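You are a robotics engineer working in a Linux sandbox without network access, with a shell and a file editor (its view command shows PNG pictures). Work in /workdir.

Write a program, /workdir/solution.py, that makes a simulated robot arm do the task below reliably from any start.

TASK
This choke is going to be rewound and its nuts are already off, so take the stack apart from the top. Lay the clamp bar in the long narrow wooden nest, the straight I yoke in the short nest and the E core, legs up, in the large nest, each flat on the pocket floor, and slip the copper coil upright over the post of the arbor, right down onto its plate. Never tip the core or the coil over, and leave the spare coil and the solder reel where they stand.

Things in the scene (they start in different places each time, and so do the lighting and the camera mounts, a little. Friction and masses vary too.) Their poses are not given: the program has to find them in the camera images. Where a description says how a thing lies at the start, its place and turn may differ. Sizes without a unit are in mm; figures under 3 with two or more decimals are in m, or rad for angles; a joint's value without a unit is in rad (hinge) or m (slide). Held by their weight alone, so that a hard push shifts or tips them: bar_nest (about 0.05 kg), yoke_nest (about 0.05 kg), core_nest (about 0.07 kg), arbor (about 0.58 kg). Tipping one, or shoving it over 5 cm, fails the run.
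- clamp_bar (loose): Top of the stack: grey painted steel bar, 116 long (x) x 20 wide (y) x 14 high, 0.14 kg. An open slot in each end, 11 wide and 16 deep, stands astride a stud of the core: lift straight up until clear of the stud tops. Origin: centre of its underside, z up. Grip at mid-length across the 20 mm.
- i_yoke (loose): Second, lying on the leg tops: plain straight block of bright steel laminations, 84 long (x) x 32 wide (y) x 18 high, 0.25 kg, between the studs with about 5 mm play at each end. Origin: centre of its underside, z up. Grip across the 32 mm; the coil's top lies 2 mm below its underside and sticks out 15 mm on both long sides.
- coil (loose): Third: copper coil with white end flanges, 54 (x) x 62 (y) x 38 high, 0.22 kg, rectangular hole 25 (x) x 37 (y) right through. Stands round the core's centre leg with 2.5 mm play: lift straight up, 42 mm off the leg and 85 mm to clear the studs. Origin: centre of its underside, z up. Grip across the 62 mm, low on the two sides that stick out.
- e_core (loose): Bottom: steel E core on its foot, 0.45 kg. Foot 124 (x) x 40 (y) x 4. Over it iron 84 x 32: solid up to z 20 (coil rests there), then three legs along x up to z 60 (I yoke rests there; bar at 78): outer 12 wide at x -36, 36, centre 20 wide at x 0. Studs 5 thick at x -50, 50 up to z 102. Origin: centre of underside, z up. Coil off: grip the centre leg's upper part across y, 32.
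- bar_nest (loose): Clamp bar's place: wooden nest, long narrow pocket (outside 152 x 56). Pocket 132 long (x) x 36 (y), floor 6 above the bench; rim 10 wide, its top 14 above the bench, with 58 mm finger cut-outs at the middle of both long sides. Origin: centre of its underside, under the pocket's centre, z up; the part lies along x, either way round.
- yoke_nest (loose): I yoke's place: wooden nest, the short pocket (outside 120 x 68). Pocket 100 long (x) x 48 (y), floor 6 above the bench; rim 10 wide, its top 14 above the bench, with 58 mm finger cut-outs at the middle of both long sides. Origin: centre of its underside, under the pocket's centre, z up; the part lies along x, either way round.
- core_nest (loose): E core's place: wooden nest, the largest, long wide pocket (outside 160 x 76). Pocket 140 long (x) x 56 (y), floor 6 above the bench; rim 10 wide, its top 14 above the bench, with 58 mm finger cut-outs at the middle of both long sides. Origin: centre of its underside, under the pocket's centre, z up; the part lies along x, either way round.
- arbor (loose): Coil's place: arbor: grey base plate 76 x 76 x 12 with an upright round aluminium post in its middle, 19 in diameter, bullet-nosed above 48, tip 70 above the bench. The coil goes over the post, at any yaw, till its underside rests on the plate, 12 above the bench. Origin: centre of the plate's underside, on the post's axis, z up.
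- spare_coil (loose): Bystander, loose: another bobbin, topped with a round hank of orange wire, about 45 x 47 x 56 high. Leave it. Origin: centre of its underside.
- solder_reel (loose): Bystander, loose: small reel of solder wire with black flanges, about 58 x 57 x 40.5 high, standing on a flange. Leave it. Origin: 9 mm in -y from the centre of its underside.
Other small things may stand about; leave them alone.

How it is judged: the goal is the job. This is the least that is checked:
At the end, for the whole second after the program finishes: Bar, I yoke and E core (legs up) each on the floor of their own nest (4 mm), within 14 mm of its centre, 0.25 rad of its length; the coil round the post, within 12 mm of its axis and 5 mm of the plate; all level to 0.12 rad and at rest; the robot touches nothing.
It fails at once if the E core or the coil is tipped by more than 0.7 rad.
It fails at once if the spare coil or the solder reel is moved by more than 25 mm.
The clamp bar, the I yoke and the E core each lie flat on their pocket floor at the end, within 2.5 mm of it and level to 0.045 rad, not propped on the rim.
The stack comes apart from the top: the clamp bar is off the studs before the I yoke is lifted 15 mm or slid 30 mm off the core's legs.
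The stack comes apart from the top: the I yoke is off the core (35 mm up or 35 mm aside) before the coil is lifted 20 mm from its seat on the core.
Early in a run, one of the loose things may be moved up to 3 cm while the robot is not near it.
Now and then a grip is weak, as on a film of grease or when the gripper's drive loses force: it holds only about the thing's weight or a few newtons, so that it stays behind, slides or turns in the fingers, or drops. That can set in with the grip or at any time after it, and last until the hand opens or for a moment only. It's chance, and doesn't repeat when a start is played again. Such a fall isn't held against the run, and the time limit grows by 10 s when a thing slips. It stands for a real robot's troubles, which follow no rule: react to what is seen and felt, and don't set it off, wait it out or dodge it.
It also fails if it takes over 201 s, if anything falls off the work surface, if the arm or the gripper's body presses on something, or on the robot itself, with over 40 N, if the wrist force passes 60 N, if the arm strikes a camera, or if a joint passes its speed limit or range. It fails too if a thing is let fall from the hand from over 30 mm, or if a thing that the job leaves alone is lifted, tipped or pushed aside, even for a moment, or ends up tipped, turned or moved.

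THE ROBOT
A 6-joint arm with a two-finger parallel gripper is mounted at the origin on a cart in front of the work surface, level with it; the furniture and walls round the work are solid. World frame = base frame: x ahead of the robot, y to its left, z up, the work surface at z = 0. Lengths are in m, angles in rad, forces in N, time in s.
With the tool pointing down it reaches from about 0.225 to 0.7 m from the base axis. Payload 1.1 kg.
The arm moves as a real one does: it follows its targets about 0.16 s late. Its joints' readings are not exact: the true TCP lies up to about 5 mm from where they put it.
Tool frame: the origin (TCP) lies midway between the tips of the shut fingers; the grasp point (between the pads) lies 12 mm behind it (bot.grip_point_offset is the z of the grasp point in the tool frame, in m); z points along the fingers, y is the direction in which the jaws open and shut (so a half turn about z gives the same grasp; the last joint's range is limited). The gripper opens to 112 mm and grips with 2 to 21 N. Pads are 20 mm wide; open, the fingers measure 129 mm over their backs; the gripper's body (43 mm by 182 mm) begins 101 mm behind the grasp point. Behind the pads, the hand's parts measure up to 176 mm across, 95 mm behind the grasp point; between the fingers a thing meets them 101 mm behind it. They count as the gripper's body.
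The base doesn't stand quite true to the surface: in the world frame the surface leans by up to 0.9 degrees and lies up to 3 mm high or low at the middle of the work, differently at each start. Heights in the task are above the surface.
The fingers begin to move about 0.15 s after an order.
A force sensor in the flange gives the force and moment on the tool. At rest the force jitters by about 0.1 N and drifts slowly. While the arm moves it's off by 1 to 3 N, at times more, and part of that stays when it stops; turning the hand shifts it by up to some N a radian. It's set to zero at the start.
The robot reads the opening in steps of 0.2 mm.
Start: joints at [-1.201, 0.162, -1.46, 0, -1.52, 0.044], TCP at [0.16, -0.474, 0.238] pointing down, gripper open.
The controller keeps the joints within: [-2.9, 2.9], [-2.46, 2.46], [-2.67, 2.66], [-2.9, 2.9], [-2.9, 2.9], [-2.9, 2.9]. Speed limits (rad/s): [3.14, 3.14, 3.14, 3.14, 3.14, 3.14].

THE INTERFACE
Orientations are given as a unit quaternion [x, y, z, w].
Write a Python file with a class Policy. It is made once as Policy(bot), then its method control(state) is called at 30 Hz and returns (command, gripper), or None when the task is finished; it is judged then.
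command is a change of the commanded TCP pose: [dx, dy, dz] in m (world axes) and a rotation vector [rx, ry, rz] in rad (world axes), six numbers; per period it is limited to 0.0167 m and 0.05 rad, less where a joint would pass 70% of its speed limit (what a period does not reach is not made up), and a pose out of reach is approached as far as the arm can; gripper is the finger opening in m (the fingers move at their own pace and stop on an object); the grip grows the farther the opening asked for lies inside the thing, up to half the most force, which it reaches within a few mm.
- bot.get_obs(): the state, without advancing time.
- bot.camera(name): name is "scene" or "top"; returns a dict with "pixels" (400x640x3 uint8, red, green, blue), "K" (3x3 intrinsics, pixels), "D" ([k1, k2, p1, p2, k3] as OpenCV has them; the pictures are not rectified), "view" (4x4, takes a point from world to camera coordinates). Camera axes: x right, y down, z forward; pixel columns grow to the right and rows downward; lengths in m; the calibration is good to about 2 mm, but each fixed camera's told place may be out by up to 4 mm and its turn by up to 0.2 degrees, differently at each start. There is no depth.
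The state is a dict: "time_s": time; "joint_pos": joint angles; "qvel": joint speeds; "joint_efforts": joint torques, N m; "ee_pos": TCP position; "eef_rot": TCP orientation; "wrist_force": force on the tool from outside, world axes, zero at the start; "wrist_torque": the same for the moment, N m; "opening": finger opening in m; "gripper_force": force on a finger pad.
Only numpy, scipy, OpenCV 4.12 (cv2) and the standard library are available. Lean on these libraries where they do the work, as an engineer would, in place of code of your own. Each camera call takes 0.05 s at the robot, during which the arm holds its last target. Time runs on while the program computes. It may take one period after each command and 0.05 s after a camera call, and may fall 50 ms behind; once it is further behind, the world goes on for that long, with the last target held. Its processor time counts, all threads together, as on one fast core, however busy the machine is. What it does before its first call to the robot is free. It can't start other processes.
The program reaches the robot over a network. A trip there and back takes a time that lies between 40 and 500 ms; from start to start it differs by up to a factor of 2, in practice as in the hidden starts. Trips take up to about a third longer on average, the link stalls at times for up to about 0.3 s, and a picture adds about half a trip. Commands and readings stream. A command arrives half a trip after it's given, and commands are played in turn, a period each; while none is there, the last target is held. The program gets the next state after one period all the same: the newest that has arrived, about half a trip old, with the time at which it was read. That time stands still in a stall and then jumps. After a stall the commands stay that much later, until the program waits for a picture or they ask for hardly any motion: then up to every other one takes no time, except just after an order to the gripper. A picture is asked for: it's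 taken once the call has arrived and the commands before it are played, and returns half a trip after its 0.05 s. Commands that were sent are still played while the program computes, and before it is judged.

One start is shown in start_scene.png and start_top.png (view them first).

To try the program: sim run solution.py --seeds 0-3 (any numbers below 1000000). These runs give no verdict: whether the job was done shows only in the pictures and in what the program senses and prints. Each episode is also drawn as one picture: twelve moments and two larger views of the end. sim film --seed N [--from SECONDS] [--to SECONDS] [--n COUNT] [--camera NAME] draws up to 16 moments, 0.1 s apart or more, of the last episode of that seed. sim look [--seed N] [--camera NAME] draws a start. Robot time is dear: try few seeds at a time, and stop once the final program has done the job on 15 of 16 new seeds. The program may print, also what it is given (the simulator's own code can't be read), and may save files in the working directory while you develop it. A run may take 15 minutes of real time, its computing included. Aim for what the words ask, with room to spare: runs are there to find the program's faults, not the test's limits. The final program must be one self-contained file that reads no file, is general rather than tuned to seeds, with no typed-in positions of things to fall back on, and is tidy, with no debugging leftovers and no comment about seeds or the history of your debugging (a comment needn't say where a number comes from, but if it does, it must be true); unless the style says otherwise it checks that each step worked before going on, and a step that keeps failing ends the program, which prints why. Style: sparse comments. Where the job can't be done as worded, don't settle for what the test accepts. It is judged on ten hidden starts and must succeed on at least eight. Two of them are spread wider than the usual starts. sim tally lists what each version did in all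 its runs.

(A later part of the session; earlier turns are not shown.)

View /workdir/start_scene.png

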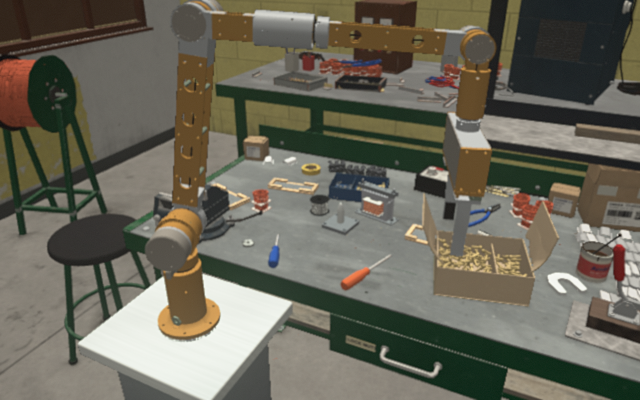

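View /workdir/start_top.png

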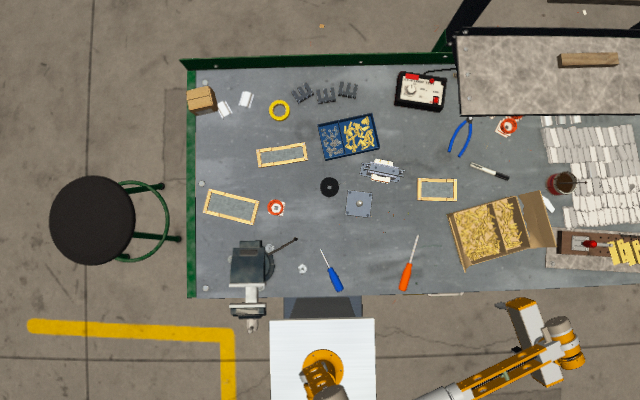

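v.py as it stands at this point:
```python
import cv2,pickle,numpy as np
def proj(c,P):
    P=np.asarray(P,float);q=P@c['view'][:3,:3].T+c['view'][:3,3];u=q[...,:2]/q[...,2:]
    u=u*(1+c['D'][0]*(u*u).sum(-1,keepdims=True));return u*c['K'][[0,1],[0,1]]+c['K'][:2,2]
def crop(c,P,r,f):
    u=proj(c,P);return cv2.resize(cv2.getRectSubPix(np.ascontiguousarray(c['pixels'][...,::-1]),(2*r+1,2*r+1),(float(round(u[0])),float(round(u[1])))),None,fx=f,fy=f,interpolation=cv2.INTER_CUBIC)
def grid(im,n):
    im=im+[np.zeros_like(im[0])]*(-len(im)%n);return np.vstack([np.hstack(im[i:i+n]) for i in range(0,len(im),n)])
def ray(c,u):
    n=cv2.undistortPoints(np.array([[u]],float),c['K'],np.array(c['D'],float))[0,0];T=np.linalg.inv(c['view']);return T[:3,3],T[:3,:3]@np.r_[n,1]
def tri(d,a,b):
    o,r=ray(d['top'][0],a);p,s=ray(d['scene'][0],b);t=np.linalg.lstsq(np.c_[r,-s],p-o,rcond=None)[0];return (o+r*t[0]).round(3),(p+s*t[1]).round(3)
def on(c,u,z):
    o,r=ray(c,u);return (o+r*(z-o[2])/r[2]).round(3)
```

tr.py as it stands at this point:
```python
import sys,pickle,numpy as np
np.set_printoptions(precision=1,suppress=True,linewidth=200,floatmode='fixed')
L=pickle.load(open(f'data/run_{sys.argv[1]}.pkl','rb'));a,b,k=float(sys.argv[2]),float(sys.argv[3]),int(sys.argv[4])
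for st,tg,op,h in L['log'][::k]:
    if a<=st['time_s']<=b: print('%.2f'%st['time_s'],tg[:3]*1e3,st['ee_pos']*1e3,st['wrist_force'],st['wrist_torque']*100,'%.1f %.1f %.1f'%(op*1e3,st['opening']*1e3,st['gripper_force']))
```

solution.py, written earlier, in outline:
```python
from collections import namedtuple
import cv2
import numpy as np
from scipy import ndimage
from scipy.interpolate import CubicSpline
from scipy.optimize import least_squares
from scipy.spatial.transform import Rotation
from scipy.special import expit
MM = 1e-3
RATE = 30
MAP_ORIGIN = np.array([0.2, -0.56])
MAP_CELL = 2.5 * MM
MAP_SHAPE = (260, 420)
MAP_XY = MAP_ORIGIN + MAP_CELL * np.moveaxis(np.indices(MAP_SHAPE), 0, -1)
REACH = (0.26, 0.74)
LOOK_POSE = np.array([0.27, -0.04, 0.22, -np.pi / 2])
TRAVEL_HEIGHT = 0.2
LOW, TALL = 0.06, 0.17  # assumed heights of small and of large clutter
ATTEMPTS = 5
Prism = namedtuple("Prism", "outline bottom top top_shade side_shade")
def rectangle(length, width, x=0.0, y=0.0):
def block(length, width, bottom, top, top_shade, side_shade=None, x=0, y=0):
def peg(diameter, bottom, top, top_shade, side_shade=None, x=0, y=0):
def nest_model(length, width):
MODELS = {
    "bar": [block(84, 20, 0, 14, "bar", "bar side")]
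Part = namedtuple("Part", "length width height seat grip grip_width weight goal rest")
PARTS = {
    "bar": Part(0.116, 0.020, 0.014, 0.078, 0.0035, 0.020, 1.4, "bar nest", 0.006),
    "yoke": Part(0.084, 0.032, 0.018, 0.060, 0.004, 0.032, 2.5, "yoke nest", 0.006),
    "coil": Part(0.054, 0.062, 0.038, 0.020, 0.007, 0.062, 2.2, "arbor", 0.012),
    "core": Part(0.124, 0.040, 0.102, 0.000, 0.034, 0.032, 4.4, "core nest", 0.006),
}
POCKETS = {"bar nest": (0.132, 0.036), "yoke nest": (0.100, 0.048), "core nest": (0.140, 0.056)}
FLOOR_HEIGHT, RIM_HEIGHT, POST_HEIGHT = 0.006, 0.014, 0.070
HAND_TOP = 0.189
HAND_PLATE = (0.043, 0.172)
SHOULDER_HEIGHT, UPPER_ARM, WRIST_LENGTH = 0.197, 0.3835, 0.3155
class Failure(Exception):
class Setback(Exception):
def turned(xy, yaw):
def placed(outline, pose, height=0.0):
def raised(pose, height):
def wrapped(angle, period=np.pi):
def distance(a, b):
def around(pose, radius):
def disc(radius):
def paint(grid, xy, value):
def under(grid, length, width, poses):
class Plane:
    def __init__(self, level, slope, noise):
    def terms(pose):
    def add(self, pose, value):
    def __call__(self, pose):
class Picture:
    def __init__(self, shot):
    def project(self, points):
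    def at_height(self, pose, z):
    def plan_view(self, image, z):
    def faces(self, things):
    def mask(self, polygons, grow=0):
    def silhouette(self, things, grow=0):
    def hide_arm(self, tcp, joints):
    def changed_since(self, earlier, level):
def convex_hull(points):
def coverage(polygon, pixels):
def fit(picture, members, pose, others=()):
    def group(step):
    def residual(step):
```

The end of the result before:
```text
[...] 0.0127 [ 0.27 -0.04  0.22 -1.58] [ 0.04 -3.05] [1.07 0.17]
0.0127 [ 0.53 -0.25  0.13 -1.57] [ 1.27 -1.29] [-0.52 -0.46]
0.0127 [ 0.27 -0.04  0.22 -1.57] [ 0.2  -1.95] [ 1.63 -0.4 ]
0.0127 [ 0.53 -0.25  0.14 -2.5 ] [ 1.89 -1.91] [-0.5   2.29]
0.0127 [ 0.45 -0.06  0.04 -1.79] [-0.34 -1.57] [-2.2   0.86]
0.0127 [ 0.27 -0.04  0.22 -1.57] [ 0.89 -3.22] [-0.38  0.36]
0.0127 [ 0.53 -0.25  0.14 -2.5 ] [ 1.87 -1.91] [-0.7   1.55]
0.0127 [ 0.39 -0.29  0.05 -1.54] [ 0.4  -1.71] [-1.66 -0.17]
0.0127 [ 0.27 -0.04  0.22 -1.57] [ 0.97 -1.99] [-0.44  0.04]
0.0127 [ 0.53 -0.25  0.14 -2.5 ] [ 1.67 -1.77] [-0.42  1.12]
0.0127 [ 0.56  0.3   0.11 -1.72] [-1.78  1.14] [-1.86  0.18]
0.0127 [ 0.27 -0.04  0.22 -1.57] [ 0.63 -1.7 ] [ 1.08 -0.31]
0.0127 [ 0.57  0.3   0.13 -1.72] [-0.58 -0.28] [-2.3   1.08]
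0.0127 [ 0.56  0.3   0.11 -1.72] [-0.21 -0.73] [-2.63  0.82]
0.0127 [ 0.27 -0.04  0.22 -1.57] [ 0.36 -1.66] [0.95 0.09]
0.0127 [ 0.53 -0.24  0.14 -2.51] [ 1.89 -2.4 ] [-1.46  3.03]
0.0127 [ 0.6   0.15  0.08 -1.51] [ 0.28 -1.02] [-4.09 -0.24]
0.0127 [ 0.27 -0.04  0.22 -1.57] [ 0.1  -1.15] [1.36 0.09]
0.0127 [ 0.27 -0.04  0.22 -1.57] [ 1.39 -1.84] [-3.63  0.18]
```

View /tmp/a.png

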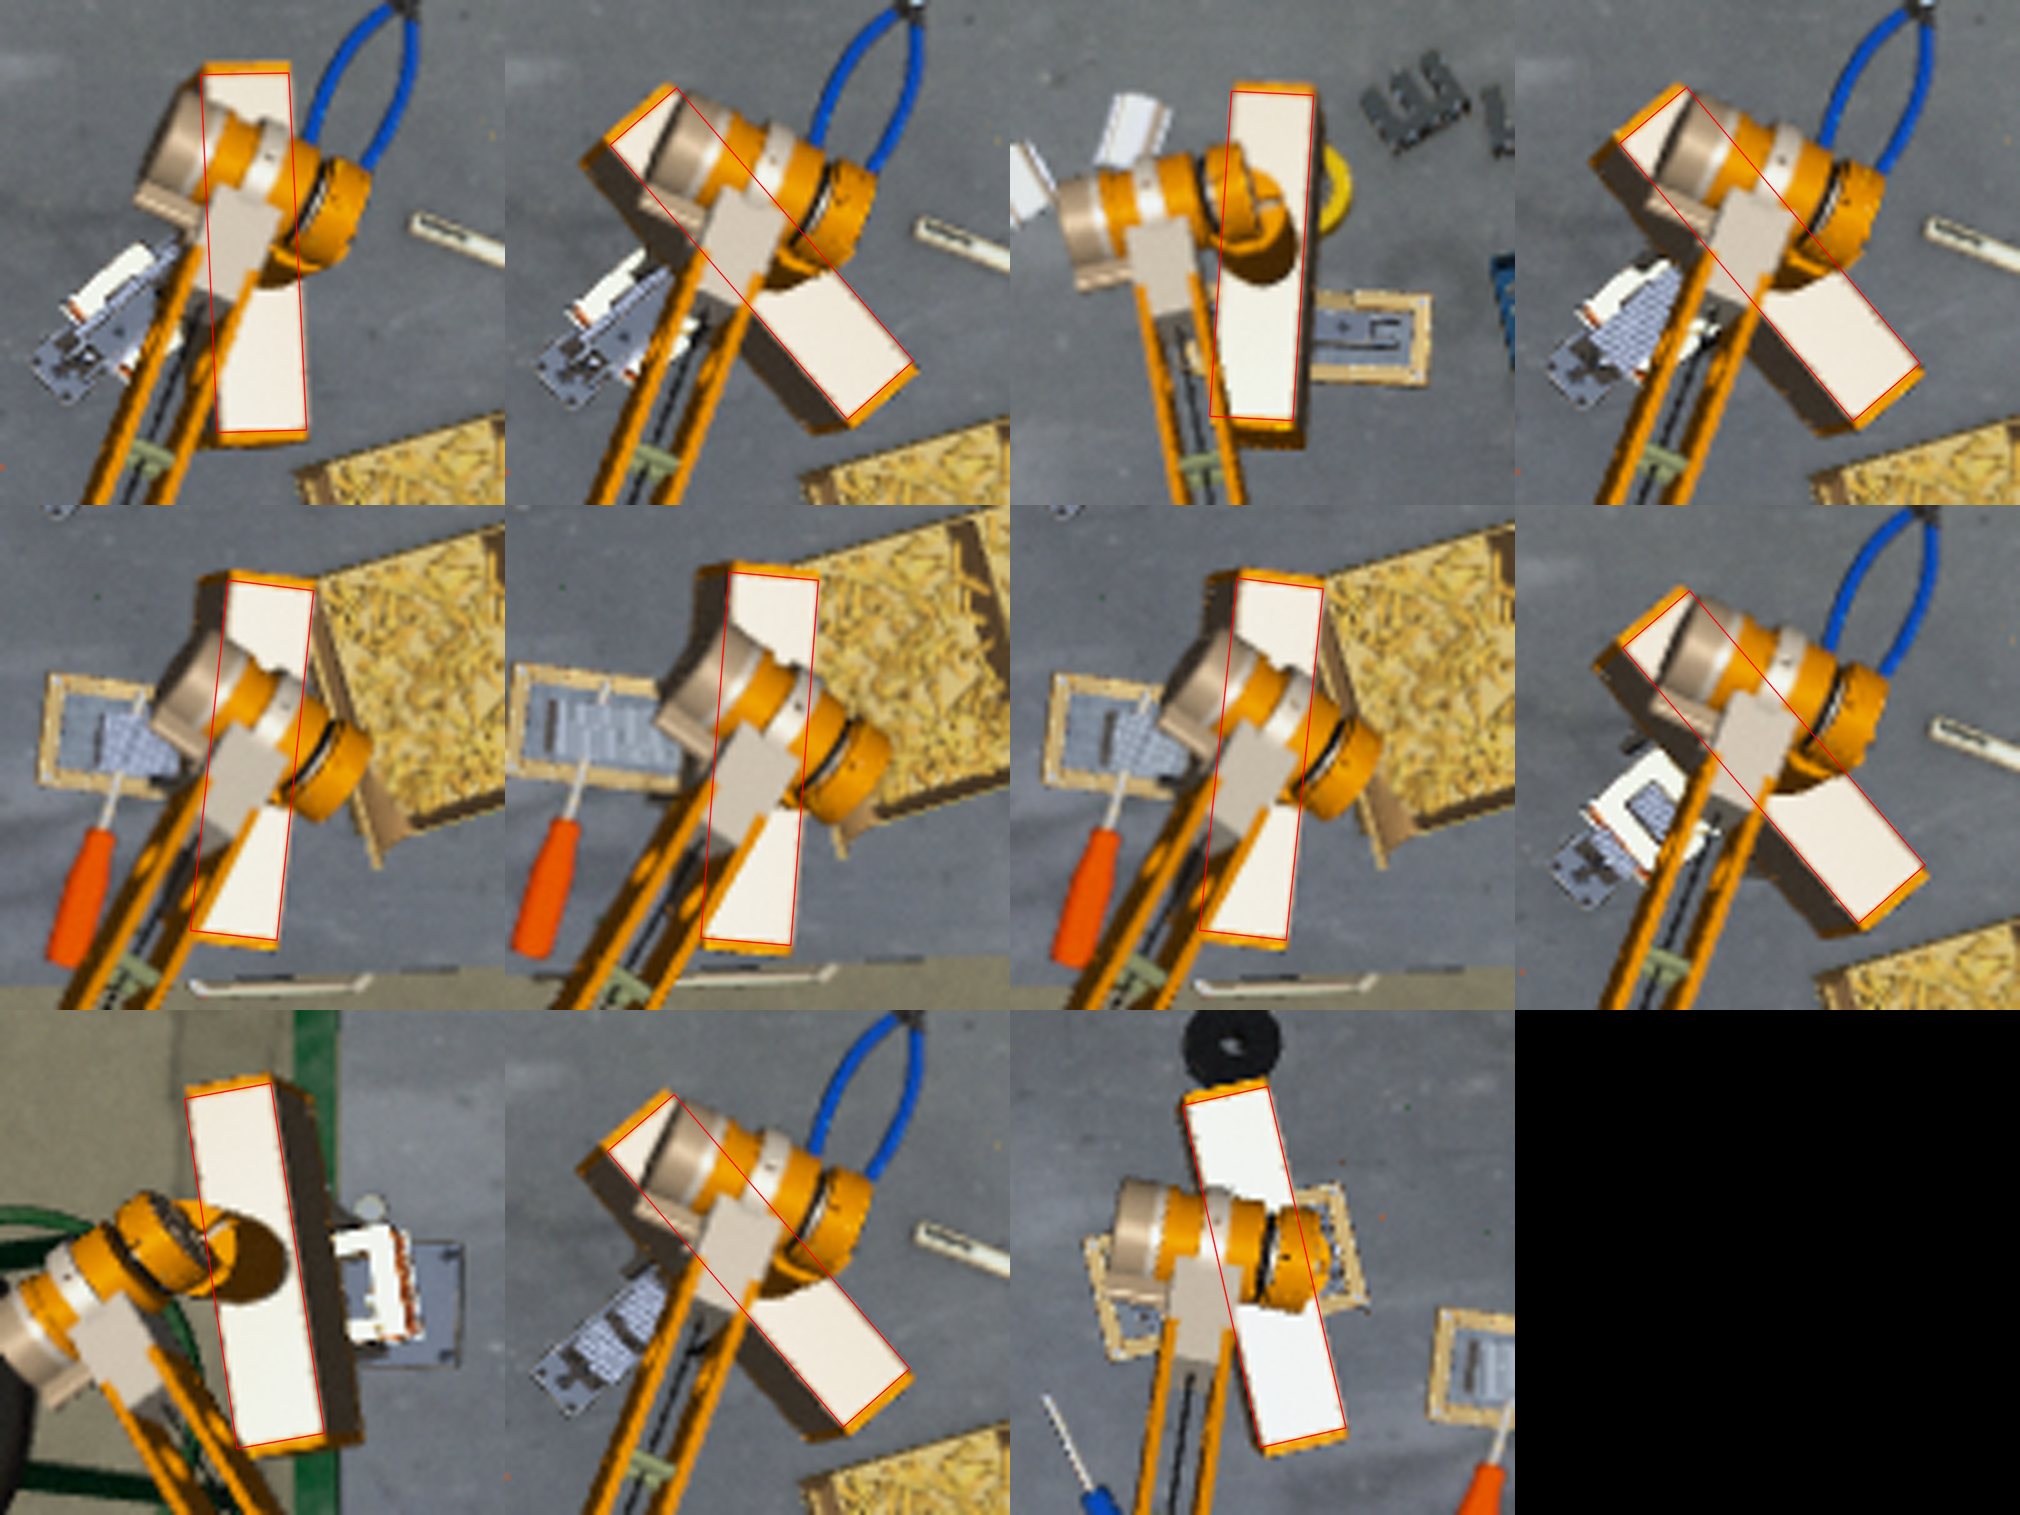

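```bash
cd /workdir; cat > t3.py <<'E'
from v import *
import solution as S,glob,sys
from scipy import ndimage
from scipy.spatial.transform import Rotation as R
np.set_printoptions(precision=2,suppress=True,linewidth=200)
W=[]
for f in sorted(glob.glob('data/run_*')):
  L=pickle.load(open(f,'rb'))
  for c,st in L['pics']:
    M=R.from_quat(st['eef_rot']).as_matrix();P=np.r_[st['ee_pos'],np.arctan2(M[1,0],M[0,0])]
    if P[0]<.3: continue
    pic=S.Picture(c);h=S.find_hand(pic,P)
    half=np.array(S.HAND_PLATE)/2;out=[]
    for n,al in (((1,0),np.linspace(.04,.078,20)),((-1,0),np.linspace(.04,.078,20)),((1,0),-np.linspace(.04,.078,20)),((-1,0),-np.linspace(.04,.078,20)),((0,1),np.linspace(-.015,.015,20)),((0,-1),np.linspace(-.015,.015,20))):
        n=np.array(n);sp=n*half+al[:,None]*np.abs(n[::-1]);off=np.arange(-.008,.005,.0001)
        u,v=pic.project(S.placed((sp[:,None]+n*off[:,None]).reshape(-1,2),h,S.HAND_TOP)).T
        pr=ndimage.map_coordinates(pic.rgb[...,2],[v,u],order=1).reshape(20,-1);fall=-ndimage.gaussian_filter1d(pr,12,order=1,mode='nearest')
        g=(pr[:,0]>.9*np.percentile(pr[:,0],90))&(pr[:,0]>170)&(fall.max(1)>1)
        out.append(np.mean(off[fall.argmax(1)][g])*1e3 if g.sum()>10 else np.nan)
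    W.append(out)
    if '0180' in f or '0127' in f:print(P,np.array(out))
W=np.array(W);print('width',np.nanmedian(np.r_[W[:,0]+W[:,1],W[:,2]+W[:,3]]),'len',np.nanmedian(W[:,4]+W[:,5]),np.nanstd(W[:,4]+W[:,5]),'twist',np.nanmedian(W[:,0]-W[:,2]))
E
python3 t3.py; cat > t4.py <<'E'
from v import *
import solution as S,sys
def draw(pic,c,things,r=30,f=6):
    P=things[0][1];u=np.round(pic.project(P[None,:3]+[0,0,.02])[0]);im=crop(c,P[:3]+[0,0,.02],r,f)
    for n,q in things:
      for pr in S.MODELS[n][:1]+S.MODELS[n][-1:]:
        p=pic.project(S.placed(pr.outline,q,pr.top))
        cv2.polylines(im,[np.round(((p-u+r+.5)*f-.5)*16).astype('i4')],True,(0,0,255) if n in S.PARTS else (255,0,0),1,cv2.LINE_AA,4)
    return im
if __name__=='__main__':
  ims=[]
  for f in sys.argv[1:]:
    L=pickle.load(open(f'data/run_{f}.pkl','rb'));prev=None
    for i,po in L['scenes']:
        c=L['pics'][i][0];pic=S.Picture(c)
        if prev:
            n=max(S.PARTS,key=lambda n:S.distance(po[n],prev[n]));ims.append(draw(pic,c,[(n,po[n]),(S.PARTS[n].goal,po[S.PARTS[n].goal])]))
        prev=po
  cv2.imwrite('/tmp/a.png',grid(ims,5))
E
python3 t4.py 0.0180 0.0127 0.0099 0.0183
```

View /tmp/a.png

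```text
Traceback (most recent call last):
  File "/workdir/t3.py", line 16, in <module>
    u,v=pic.project(S.placed((sp[:,None]+n*off[:,None]).reshape(-1,2),h,S.HAND_TOP)).T
                    ~~~~~~~~^^^^^^^^^^^^^^^^^^^^^^^^^^^^^^^^^^^^^^^^^^^^^^^^^^^^^^^
  File "/workdir/solution.py", line 103, in placed
    xy = turned(outline, pose[3]) + pose[:2]
                         ~~~~^^^
TypeError: 'NoneType' object is not subscriptable
```

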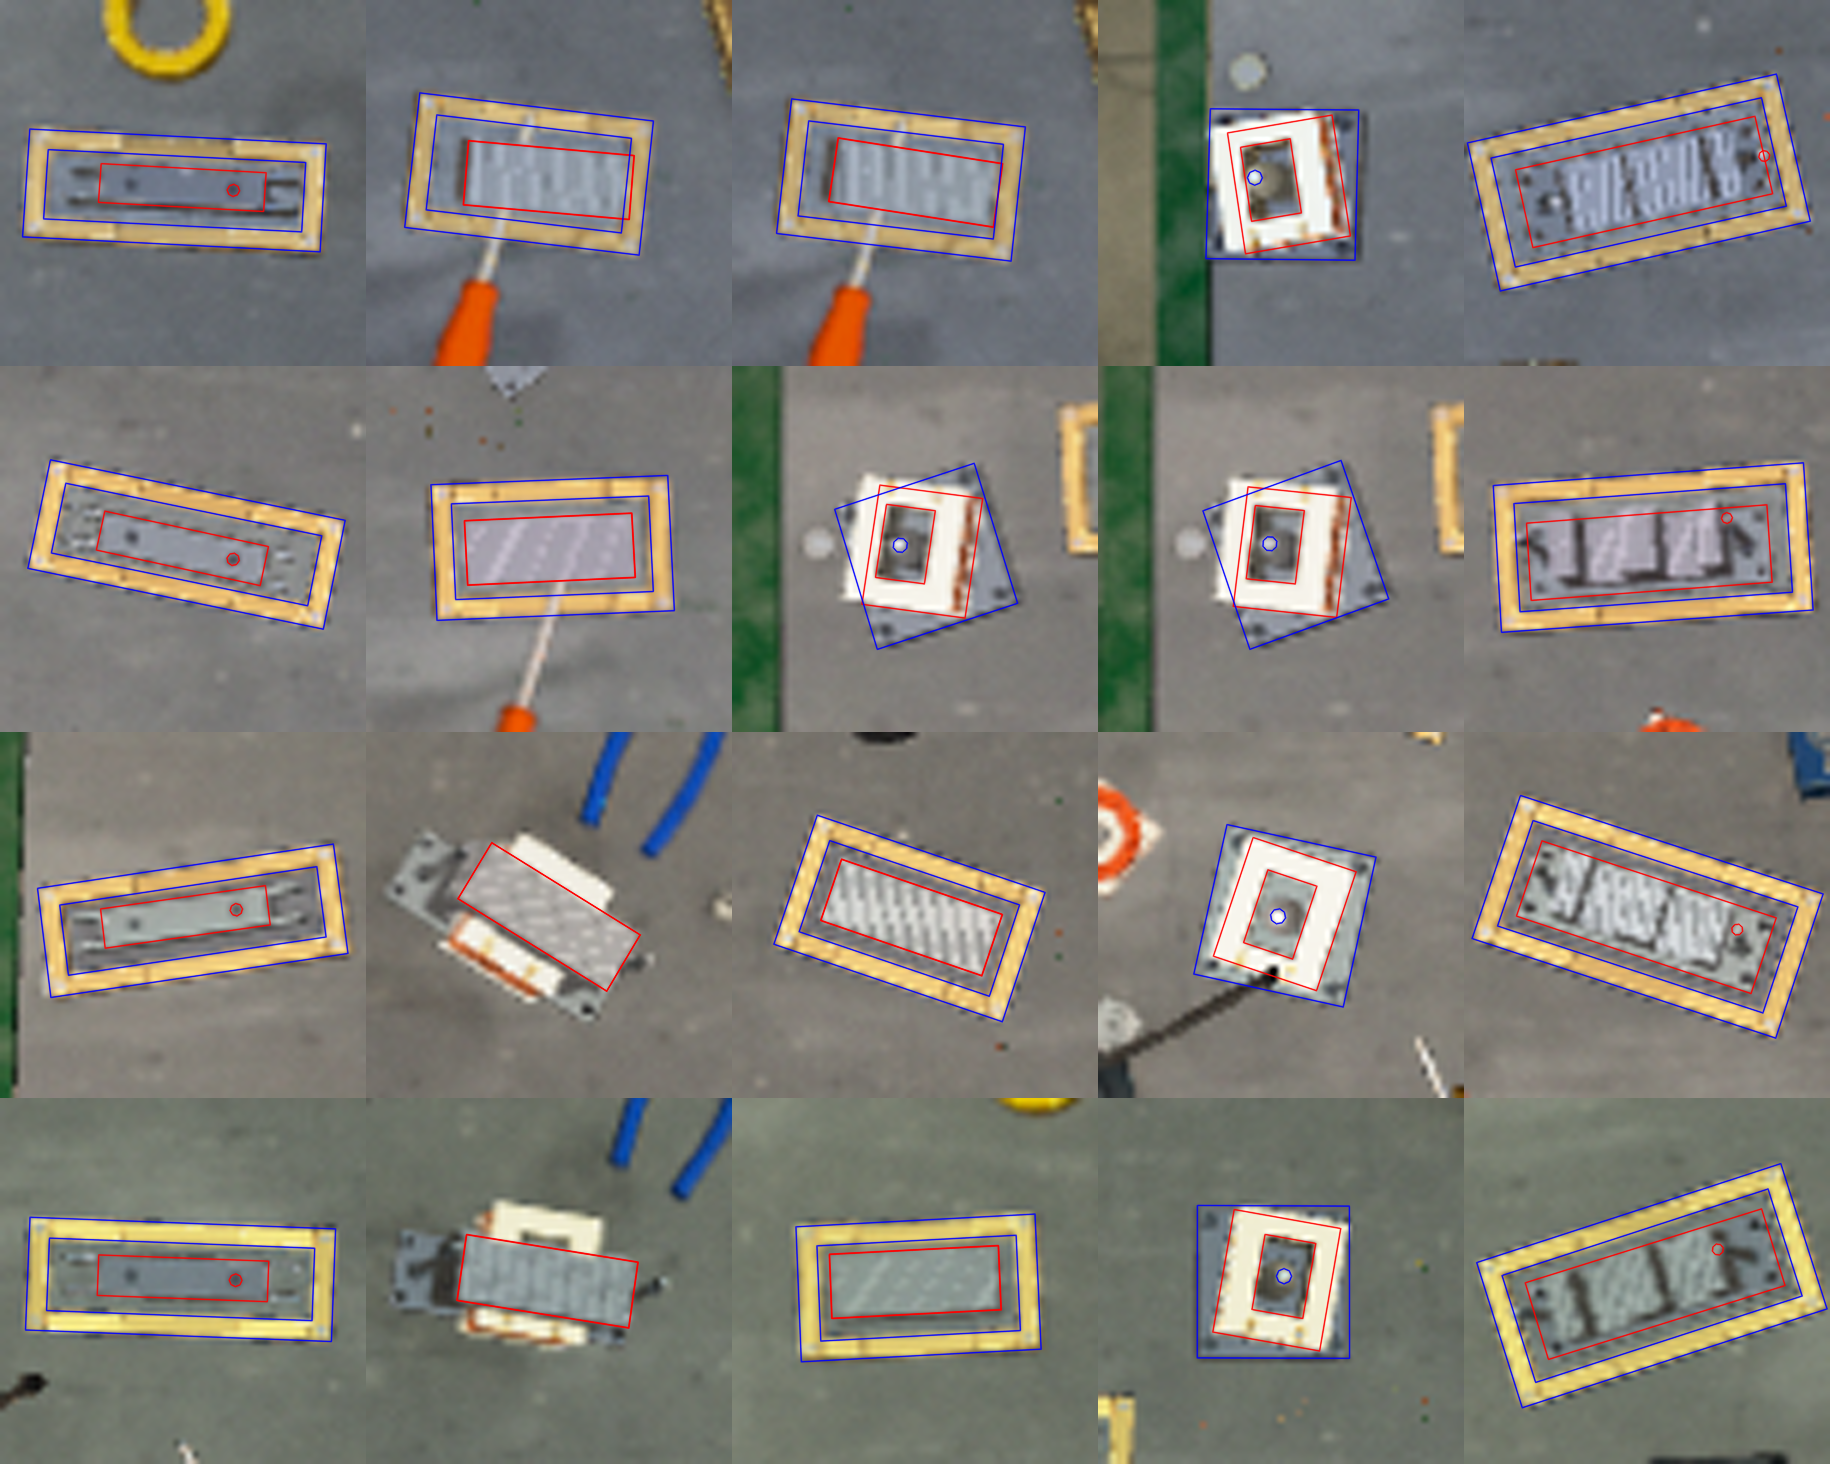

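```bash
cd /workdir; sed -i 's/    half=np.array(S.HAND_PLATE)/    if h is None: print("none",f,P);continue\n&/' t3.py; python3 t3.py; python3 tr.py 0.0180 52.5 61.5 5; python3 -c "
from v import *
L=pickle.load(open('data/run_0.0180.pkl','rb'))
cv2.imwrite('/tmp/a.png',grid([crop(L['pics'][i][0],[.365,-.3,.02],32,8) for i in range(6,12)],3))
for i,p in L['scenes']:print(i,p['yoke'].round(4),p['yoke nest'].round(4))"
```

View /tmp/a.png

```text
none data/run_0.0099.pkl [ 0.6  -0.37  0.14 -2.12]
none data/run_0.0099.pkl [ 0.6  -0.36  0.14 -2.13]
none data/run_0.0099.pkl [ 0.59 -0.36  0.14 -2.14]
[ 0.53 -0.25  0.13 -1.57] [-0.3    nan -0.12 -1.72 -0.31 -0.42]
[ 0.53 -0.25  0.14 -2.5 ] [-0.46 -2.55   nan -3.1  -0.25   nan]
[ 0.45 -0.06  0.04 -1.79] [-0.18 -1.98 -0.13   nan -0.34 -0.73]
[ 0.53 -0.25  0.14 -2.5 ] [-0.27 -2.54   nan   nan -0.29   nan]
[ 0.39 -0.29  0.05 -1.54] [-0.13   nan -0.34 -1.5  -0.23 -0.19]
[ 0.53 -0.25  0.14 -2.5 ] [-0.3  -2.47   nan   nan -0.17   nan]
[ 0.56  0.3   0.11 -1.72] [-0.19 -1.95 -0.09   nan -0.13   nan]
[ 0.57  0.3   0.13 -1.72] [ 0.01 -2.35 -0.28   nan -0.18   nan]
[ 0.56  0.3   0.11 -1.72] [ 0.06 -2.13 -0.35   nan -0.17   nan]
[ 0.53 -0.24  0.14 -2.51] [-0.34 -2.46   nan -2.43 -0.31 -0.69]
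[ 0.6   0.15  0.08 -1.51] [ 0.05 -2.3  -0.21 -0.79 -1.13 -0.37]
[ 0.55 -0.29  0.14 -1.57] [  nan   nan -0.05 -1.94 -0.52 -0.6 ]
[ 0.55 -0.29  0.14 -0.89] [  nan   nan -2.32 -0.12 -0.52 -0.4 ]
[ 0.7   0.11  0.04 -1.65] [-0.04   nan -0.21 -2.37 -0.36 -0.82]
[ 0.55 -0.29  0.14 -0.9 ] [  nan   nan -2.3  -0.15   nan -0.36]
[ 0.36 -0.3   0.09 -1.72] [ 0.28   nan -0.26   nan -0.51 -0.65]
[ 0.36 -0.3   0.14 -1.69] [ 0.44   nan -0.2    nan -0.48 -0.61]
[ 0.37 -0.3   0.1  -1.72] [ 0.34   nan -0.17   nan -0.45 -0.73]
[ 0.55 -0.29  0.14 -0.9 ] [  nan   nan -2.2  -0.09   nan -0.37]
[ 0.51  0.34  0.11 -1.42] [ 0.01 -1.94 -0.52 -1.34 -0.26 -0.18]
[ 0.55 -0.29  0.14 -0.9 ] [  nan   nan -2.06 -0.24 -0.68 -0.39]
[ 0.43 -0.11  0.08 -1.38] [-0.18 -1.76 -0.41 -1.64 -0.42 -0.4 ]
width -2.1800000000000836 len -1.0817982456141257 0.5118440019803967 twist 0.29499999999999826
52.64 [ 362.8 -303.7   13.6] [ 362.9 -303.6   19.6] [-2.2  3.0  0.3] [ 2.2 -1.2  7.6] 52.0 51.9 0.0
52.81 [ 362.8 -303.7   15.5] [ 363.0 -303.9   18.7] [-4.5  4.6 10.1] [31.9 29.6 13.1] 52.0 51.9 4.8
52.98 [ 362.8 -303.7   20.9] [ 363.1 -304.2   18.3] [-6.1  5.1 12.4] [52.0 51.5 15.6] 52.0 51.9 6.0
53.15 [ 362.8 -303.7   21.0] [ 363.1 -304.1   18.4] [-4.0  3.4  9.1] [20.0 24.0  9.4] 20.0 51.9 4.5
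53.32 [ 362.8 -303.7   21.0] [ 362.9 -303.7   19.0] [-2.1  3.0  3.7] [-0.4 -5.8  6.4] 20.0 51.9 2.1
53.48 [ 362.8 -303.7   21.0] [ 364.6 -302.9   19.2] [-0.6  2.0  1.5] [-21.5 -36.1   2.9] 20.0 40.6 0.9
53.65 [ 362.8 -303.7   21.0] [ 364.0 -301.9   19.3] [-1.6  1.9  0.5] [-19.6 -25.7   5.5] 20.0 32.1 10.7
53.81 [ 362.8 -303.7   21.5] [ 363.3 -301.9   19.3] [-1.2  2.5 -0.8] [ -2.3 -29.5   5.4] 20.0 32.1 10.4
53.98 [ 362.8 -303.7   27.4] [ 362.1 -302.3   19.3] [-1.8  2.9 -1.8] [ 2.0 -9.4  6.8] 20.0 32.1 10.5
54.15 [ 362.8 -303.7   39.7] [ 361.2 -302.7   20.0] [-2.0  2.8 -2.5] [ 0.9 -0.9  5.3] 20.0 32.1 10.4
54.32 [ 362.8 -303.7   53.0] [ 359.0 -303.1   25.4] [-2.0  3.3 -2.8] [-1.0  1.3  4.5] 20.0 32.1 10.4
54.48 [ 362.8 -303.7   66.3] [ 360.2 -304.2   38.0] [-2.1  3.2 -2.7] [ 0.8 -0.0  5.8] 20.0 32.1 10.4
54.64 [ 362.8 -303.7   79.7] [ 362.7 -305.2   51.1] [-1.6  2.9 -3.5] [-0.6 -2.1  5.6] 20.0 32.1 10.4
54.81 [ 362.8 -303.7   92.2] [ 362.7 -304.1   64.4] [-2.9  3.3 -2.8] [0.3 0.7 7.0] 20.0 32.1 10.4
54.98 [ 362.8 -303.7   98.9] [ 362.9 -303.8   77.7] [-1.9  3.6 -2.9] [-1.4  0.3  6.3] 20.0 32.1 10.4
55.15 [ 362.9 -303.6   99.7] [ 363.1 -303.8   90.6] [-1.9  3.0 -2.8] [-0.1  0.2  5.3] 20.0 32.1 10.4
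55.31 [ 363.7 -302.0   99.7] [ 363.1 -303.8   97.4] [-2.6  3.3 -2.3] [-0.2  0.1  6.3] 20.0 32.1 10.4
55.48 [ 365.1 -298.6   99.7] [ 362.9 -303.6   99.0] [-2.3  2.7 -2.5] [-1.8  2.3  6.6] 20.0 32.1 10.4
55.64 [ 365.7 -296.7   99.7] [ 363.9 -302.3   99.4] [-2.3  2.4 -2.5] [-3.4  1.0  5.9] 20.0 32.1 10.4
55.80 [ 365.7 -296.5   99.7] [ 366.0 -300.1  100.5] [-2.1  3.3 -2.6] [ 0.1 -0.9  6.2] 20.0 32.1 10.4
55.98 [ 365.7 -296.5   99.7] [ 367.2 -298.0  100.7] [-2.2  3.0 -2.5] [0.7 0.2 6.5] 20.0 32.1 10.4
56.45 [ 365.7 -296.6   99.7] [ 365.6 -296.5   99.4] [-2.4  2.5 -1.9] [-1.6 -1.1  6.2] 20.0 32.1 10.4
56.61 [ 365.6 -296.6   99.7] [ 365.7 -296.6   99.4] [-2.1  2.9 -2.5] [0.1 0.3 6.9] 20.0 32.1 10.4
56.78 [ 365.6 -296.6   96.9] [ 365.7 -296.6   99.3] [-2.1  2.9 -2.3] [-1.1 -1.3  7.2] 20.0 32.1 10.4
56.95 [ 365.6 -296.6   87.7] [ 365.8 -296.6   99.3] [-2.2  3.1 -2.4] [ 0.4 -0.9  6.8] 20.0 32.1 10.4
57.11 [ 365.6 -296.6   77.7] [ 366.1 -296.9   97.6] [-2.3  2.8 -1.6] [ 0.1 -0.8  6.3] 20.0 32.1 10.4
57.28 [ 365.6 -296.6   67.7] [ 365.9 -296.8   88.7] [-2.1  3.3 -2.7] [0.7 0.1 8.1] 20.0 32.1 10.4
57.44 [ 365.6 -296.6   57.7] [ 365.7 -296.6   78.5] [-1.3  2.5 -2.2] [-0.4 -0.3  6.6] 20.0 32.1 10.4
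57.60 [ 365.6 -296.6   47.7] [ 365.7 -296.6   68.7] [-2.1  3.2 -2.2] [0.6 0.1 6.5] 20.0 32.1 10.4
57.77 [ 365.6 -296.6   37.7] [ 365.8 -296.7   58.0] [-2.5  3.3 -1.5] [-1.0  0.8  7.1] 20.0 32.1 10.4
57.95 [ 365.6 -296.6   31.0] [ 365.8 -296.7   47.5] [-2.5  2.2 -2.6] [ 0.1 -0.9  6.5] 20.0 32.1 10.4
58.11 [ 365.6 -296.6   30.3] [ 365.8 -296.7   38.2] [-1.8  3.0 -2.3] [-0.3 -1.7  4.3] 20.0 32.1 10.4
58.28 [ 365.6 -296.6   30.3] [ 365.6 -296.5   31.4] [-2.2  2.7 -3.2] [-0.1 -0.1  6.1] 20.0 32.1 10.4
58.44 [ 365.6 -296.6   30.3] [ 365.9 -296.7   30.2] [-2.4  3.2 -2.0] [-0.2 -0.2  6.8] 20.0 32.1 10.4
58.61 [ 365.6 -296.6   28.8] [ 365.9 -296.7   30.1] [-2.6  2.9 -2.2] [-0.8 -0.6  7.9] 20.0 32.1 10.4
58.77 [ 365.6 -296.6   26.3] [ 365.9 -296.7   30.0] [-2.5  2.9 -2.4] [-0.1  0.9  6.3] 20.0 32.1 10.4
58.95 [ 365.6 -296.6   24.7] [ 365.9 -296.7   28.5] [-1.9  3.1 -1.7] [ 0.7 -0.5  5.0] 20.0 32.1 10.4
59.11 [ 365.6 -296.6   22.5] [ 365.7 -296.6   26.4] [-2.1  3.1 -2.6] [-0.9  0.8  5.9] 20.0 32.1 10.4
59.27 [ 365.6 -296.6   20.7] [ 365.8 -296.6   24.6] [-2.1  2.9 -2.0] [-1.0 -0.7  7.3] 20.0 32.1 10.4
59.45 [ 365.6 -296.6   18.5] [ 365.8 -296.6   22.3] [-1.7  2.7 -2.1] [0.5 0.1 5.5] 20.0 32.1 10.4
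59.61 [ 365.6 -296.6   16.7] [ 365.8 -296.6   20.6] [-2.8  2.7 -1.8] [-0.4 -0.4  6.7] 20.0 32.1 10.4
59.77 [ 365.6 -296.6   16.3] [ 366.4 -297.3   20.1] [-3.3  3.1  3.5] [ 5.6 20.5  7.1] 20.0 32.1 10.5
59.94 [ 365.6 -296.6   19.0] [ 367.4 -298.4   19.8] [-3.9  3.3  7.2] [11.5 32.6  8.8] 20.0 32.1 10.5
60.12 [ 365.6 -296.6   19.7] [ 367.6 -298.8   19.8] [-4.0  3.2  7.8] [13.6 31.4  9.1] 46.0 32.1 10.5
60.27 [ 365.6 -296.6   19.7] [ 367.6 -298.8   19.8] [-2.6  2.3  6.4] [-4.7  4.8  5.4] 46.0 32.1 10.5
60.45 [ 365.6 -296.6   19.7] [ 366.9 -297.9   19.4] [-2.6  1.7  1.0] [-15.7  10.8   6.0] 46.0 35.9 0.4
60.61 [ 365.6 -296.6   21.7] [ 362.6 -297.3   19.3] [-8.5  3.8  7.7] [ 19.3 115.9   8.9] 46.0 45.5 4.0
60.77 [ 365.6 -296.6   38.4] [ 362.4 -297.2   19.3] [-8.6  4.1  7.5] [ 24.3 114.5   9.4] 46.0 46.0 3.9
60.95 [ 365.6 -296.6   47.5] [ 365.4 -296.4   20.0] [-2.7  2.9 -0.9] [-1.0 -0.2  5.8] 46.0 46.0 0.0
61.11 [ 365.6 -296.6   50.1] [ 364.6 -293.3   32.9] [-2.0  3.0 -0.3] [-0.8 -0.6  7.0] 46.0 46.0 0.0
61.28 [ 365.6 -296.6   68.0] [ 366.3 -297.5   44.9] [-2.6  2.5 -0.3] [-3.8  2.5  7.4] 46.0 46.0 0.0
61.45 [ 365.6 -296.6  108.1] [ 365.4 -296.6   49.7] [-2.1  2.9  0.7] [0.6 0.8 7.2] 46.0 46.0 0.0
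2 [ 0.5526 -0.2881  0.0636  2.2447] [ 0.3653 -0.2977  0.0036  1.4221]
5 [ 0.5526 -0.2882  0.0636  2.2424] [ 0.3653 -0.2977  0.0036  1.4221]
8 [ 0.3625 -0.3048  0.0096 -1.6904] [ 0.3654 -0.2976  0.0036  1.422 ]
11 [ 0.3644 -0.3022  0.0101 -1.7552] [ 0.3654 -0.2974  0.0041  1.4221]
14 [ 0.3644 -0.3021  0.0102 -1.7552] [ 0.3654 -0.2974  0.0042  1.4221]
17 [ 0.3644 -0.3022  0.0101 -1.7552] [ 0.3654 -0.2975  0.0041  1.4221]
```

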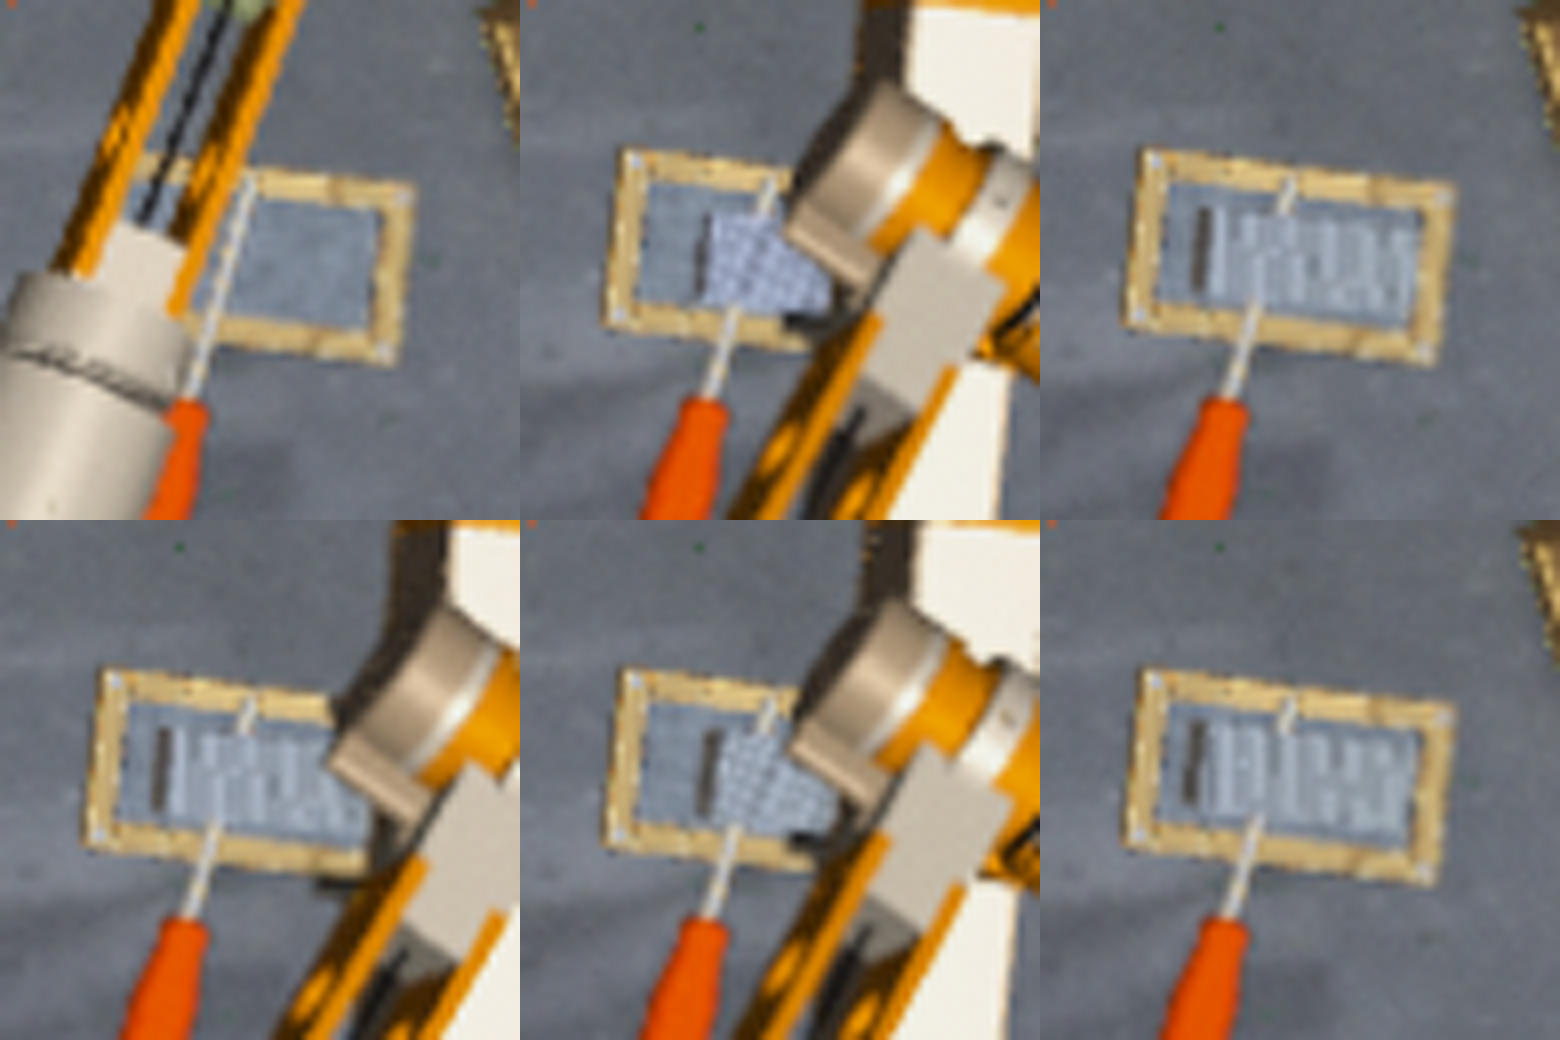

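```bash
cd /workdir; sim film --seed 8 --from 43 --to 43.1 --n 1 --camera scene; sim film --seed 8 --from 104 --to 104.1 --n 1 --camera scene; sim film --seed 3 --from 118 --to 118.1 --n 1 --camera scene; python3 tr.py 0.0127 42 45 4; python3 -c "
import cv2,glob,numpy as np
for f in sorted(glob.glob('pics/part*')):print(f,cv2.imread(f).shape)
a=[cv2.imread('pics/film_27_%d.png'%i)[675:,600:][200:330,290:450] for i in(3,8)]
cv2.imwrite('/tmp/a.png',cv2.resize(np.hstack(a),None,fx=6,fy=6,interpolation=cv2.INTER_CUBIC))"
```

View /tmp/a.png

```text
picture: /workdir/pics/part_2_8.png
picture: /workdir/pics/part_3_8.png
picture: /workdir/pics/part_4_3.png
42.11 [ 392.4 -288.3   19.7] [ 391.5 -288.6   21.3] [ 0.2 -1.1 -2.4] [-1.2 -1.5 -0.3] 20.0 31.9 10.5
42.24 [ 392.4 -288.3   17.7] [ 391.6 -288.5   21.2] [ 0.2 -1.3 -2.4] [-1.9 -1.2  1.0] 20.0 31.9 10.5
42.39 [ 392.4 -288.3   17.1] [ 391.6 -288.4   21.2] [ 0.4 -0.8 -2.6] [-0.7 -1.7  0.5] 20.0 31.9 10.5
42.52 [ 392.4 -288.3   16.4] [ 391.7 -288.4   20.4] [ 0.5 -1.0 -2.4] [ 0.6 -2.0  0.6] 20.0 31.9 10.5
42.65 [ 392.4 -288.3   14.7] [ 391.6 -288.3   18.7] [ 0.1 -0.4 -2.4] [-0.1 -1.9 -0.2] 20.0 31.9 10.5
42.79 [ 392.4 -288.3   13.2] [ 391.5 -288.2   17.3] [ 0.3 -0.6 -1.9] [-0.6 -0.5  1.0] 20.0 31.9 10.5
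42.92 [ 392.4 -288.3   13.2] [ 391.6 -288.3   17.2] [ 0.2 -0.5 -1.4] [ 1.9 -1.0 -0.8] 20.0 31.9 10.5
43.05 [ 392.4 -288.3   13.0] [ 391.6 -288.3   17.1] [ 0.1 -0.4  1.9] [ 4.0 -2.3  1.3] 20.0 31.9 10.5
43.17 [ 392.4 -288.3   13.4] [ 392.3 -288.9   17.0] [-1.0  0.8  7.0] [19.9 27.9 -0.5] 20.0 31.9 10.5
43.30 [ 392.4 -288.3   16.3] [ 392.4 -289.0   16.9] [-1.6  1.5  8.1] [30.6 40.9 -2.6] 20.0 31.9 10.5
43.45 [ 392.4 -288.3   16.7] [ 392.8 -289.3   16.9] [-1.4  0.8  7.6] [24.2 35.5 -1.2] 46.0 31.9 10.5
43.58 [ 392.4 -288.3   16.7] [ 392.8 -289.3   16.9] [-1.4  0.9  8.2] [26.3 37.4 -1.8] 46.0 31.9 10.5
43.72 [ 392.4 -288.3   16.7] [ 392.7 -289.2   16.9] [-0.2  0.0  6.6] [5.0 7.0 0.1] 46.0 31.9 10.5
43.83 [ 392.4 -288.3   16.7] [ 392.7 -289.2   16.9] [ 0.2 -0.5  6.2] [-0.9 -1.7  0.1] 46.0 31.9 10.5
43.99 [ 392.4 -288.3   16.7] [ 390.7 -287.9   15.5] [-0.3 -0.9 -0.8] [0.9 1.4 1.5] 46.0 43.2 0.0
44.12 [ 392.4 -288.3   20.7] [ 392.3 -288.9   15.7] [ 1.1 -1.0 -1.0] [-4.9 -8.1 -0.7] 46.0 45.8 0.0
44.26 [ 392.4 -288.3   35.3] [ 392.0 -288.7   15.6] [ 0.3 -0.6 -0.6] [ 0.5 -1.4  1.4] 46.0 46.0 0.0
44.39 [ 392.4 -288.3   43.8] [ 391.9 -288.5   15.6] [ 0.5 -0.4 -0.3] [ 0.2 -0.6  0.2] 46.0 46.0 0.0
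44.52 [ 392.4 -288.3   44.8] [ 391.1 -287.9   16.7] [ 0.1 -0.5 -1.4] [-2.4 -1.2  1.1] 46.0 46.0 0.0
44.65 [ 392.4 -288.3   51.2] [ 389.7 -287.0   25.5] [ 0.8 -1.1 -0.8] [1.2 0.1 1.4] 46.0 46.0 0.0
44.77 [ 392.4 -288.3   71.2] [ 391.7 -288.3   37.7] [ 0.7 -0.6 -0.2] [-1.4 -0.7  1.4] 46.0 46.0 0.0
44.92 [ 392.4 -288.3  104.8] [ 391.7 -288.3   43.2] [ 0.2 -0.9 -0.7] [0.4 0.2 0.2] 46.0 46.0 0.0
pics/part_0_0.png (900, 1200, 3)
pics/part_1_0.png (600, 1200, 3)
pics/part_2_8.png (450, 1200, 3)
pics/part_3_8.png (450, 1200, 3)
pics/part_4_3.png (450, 1200, 3)
```

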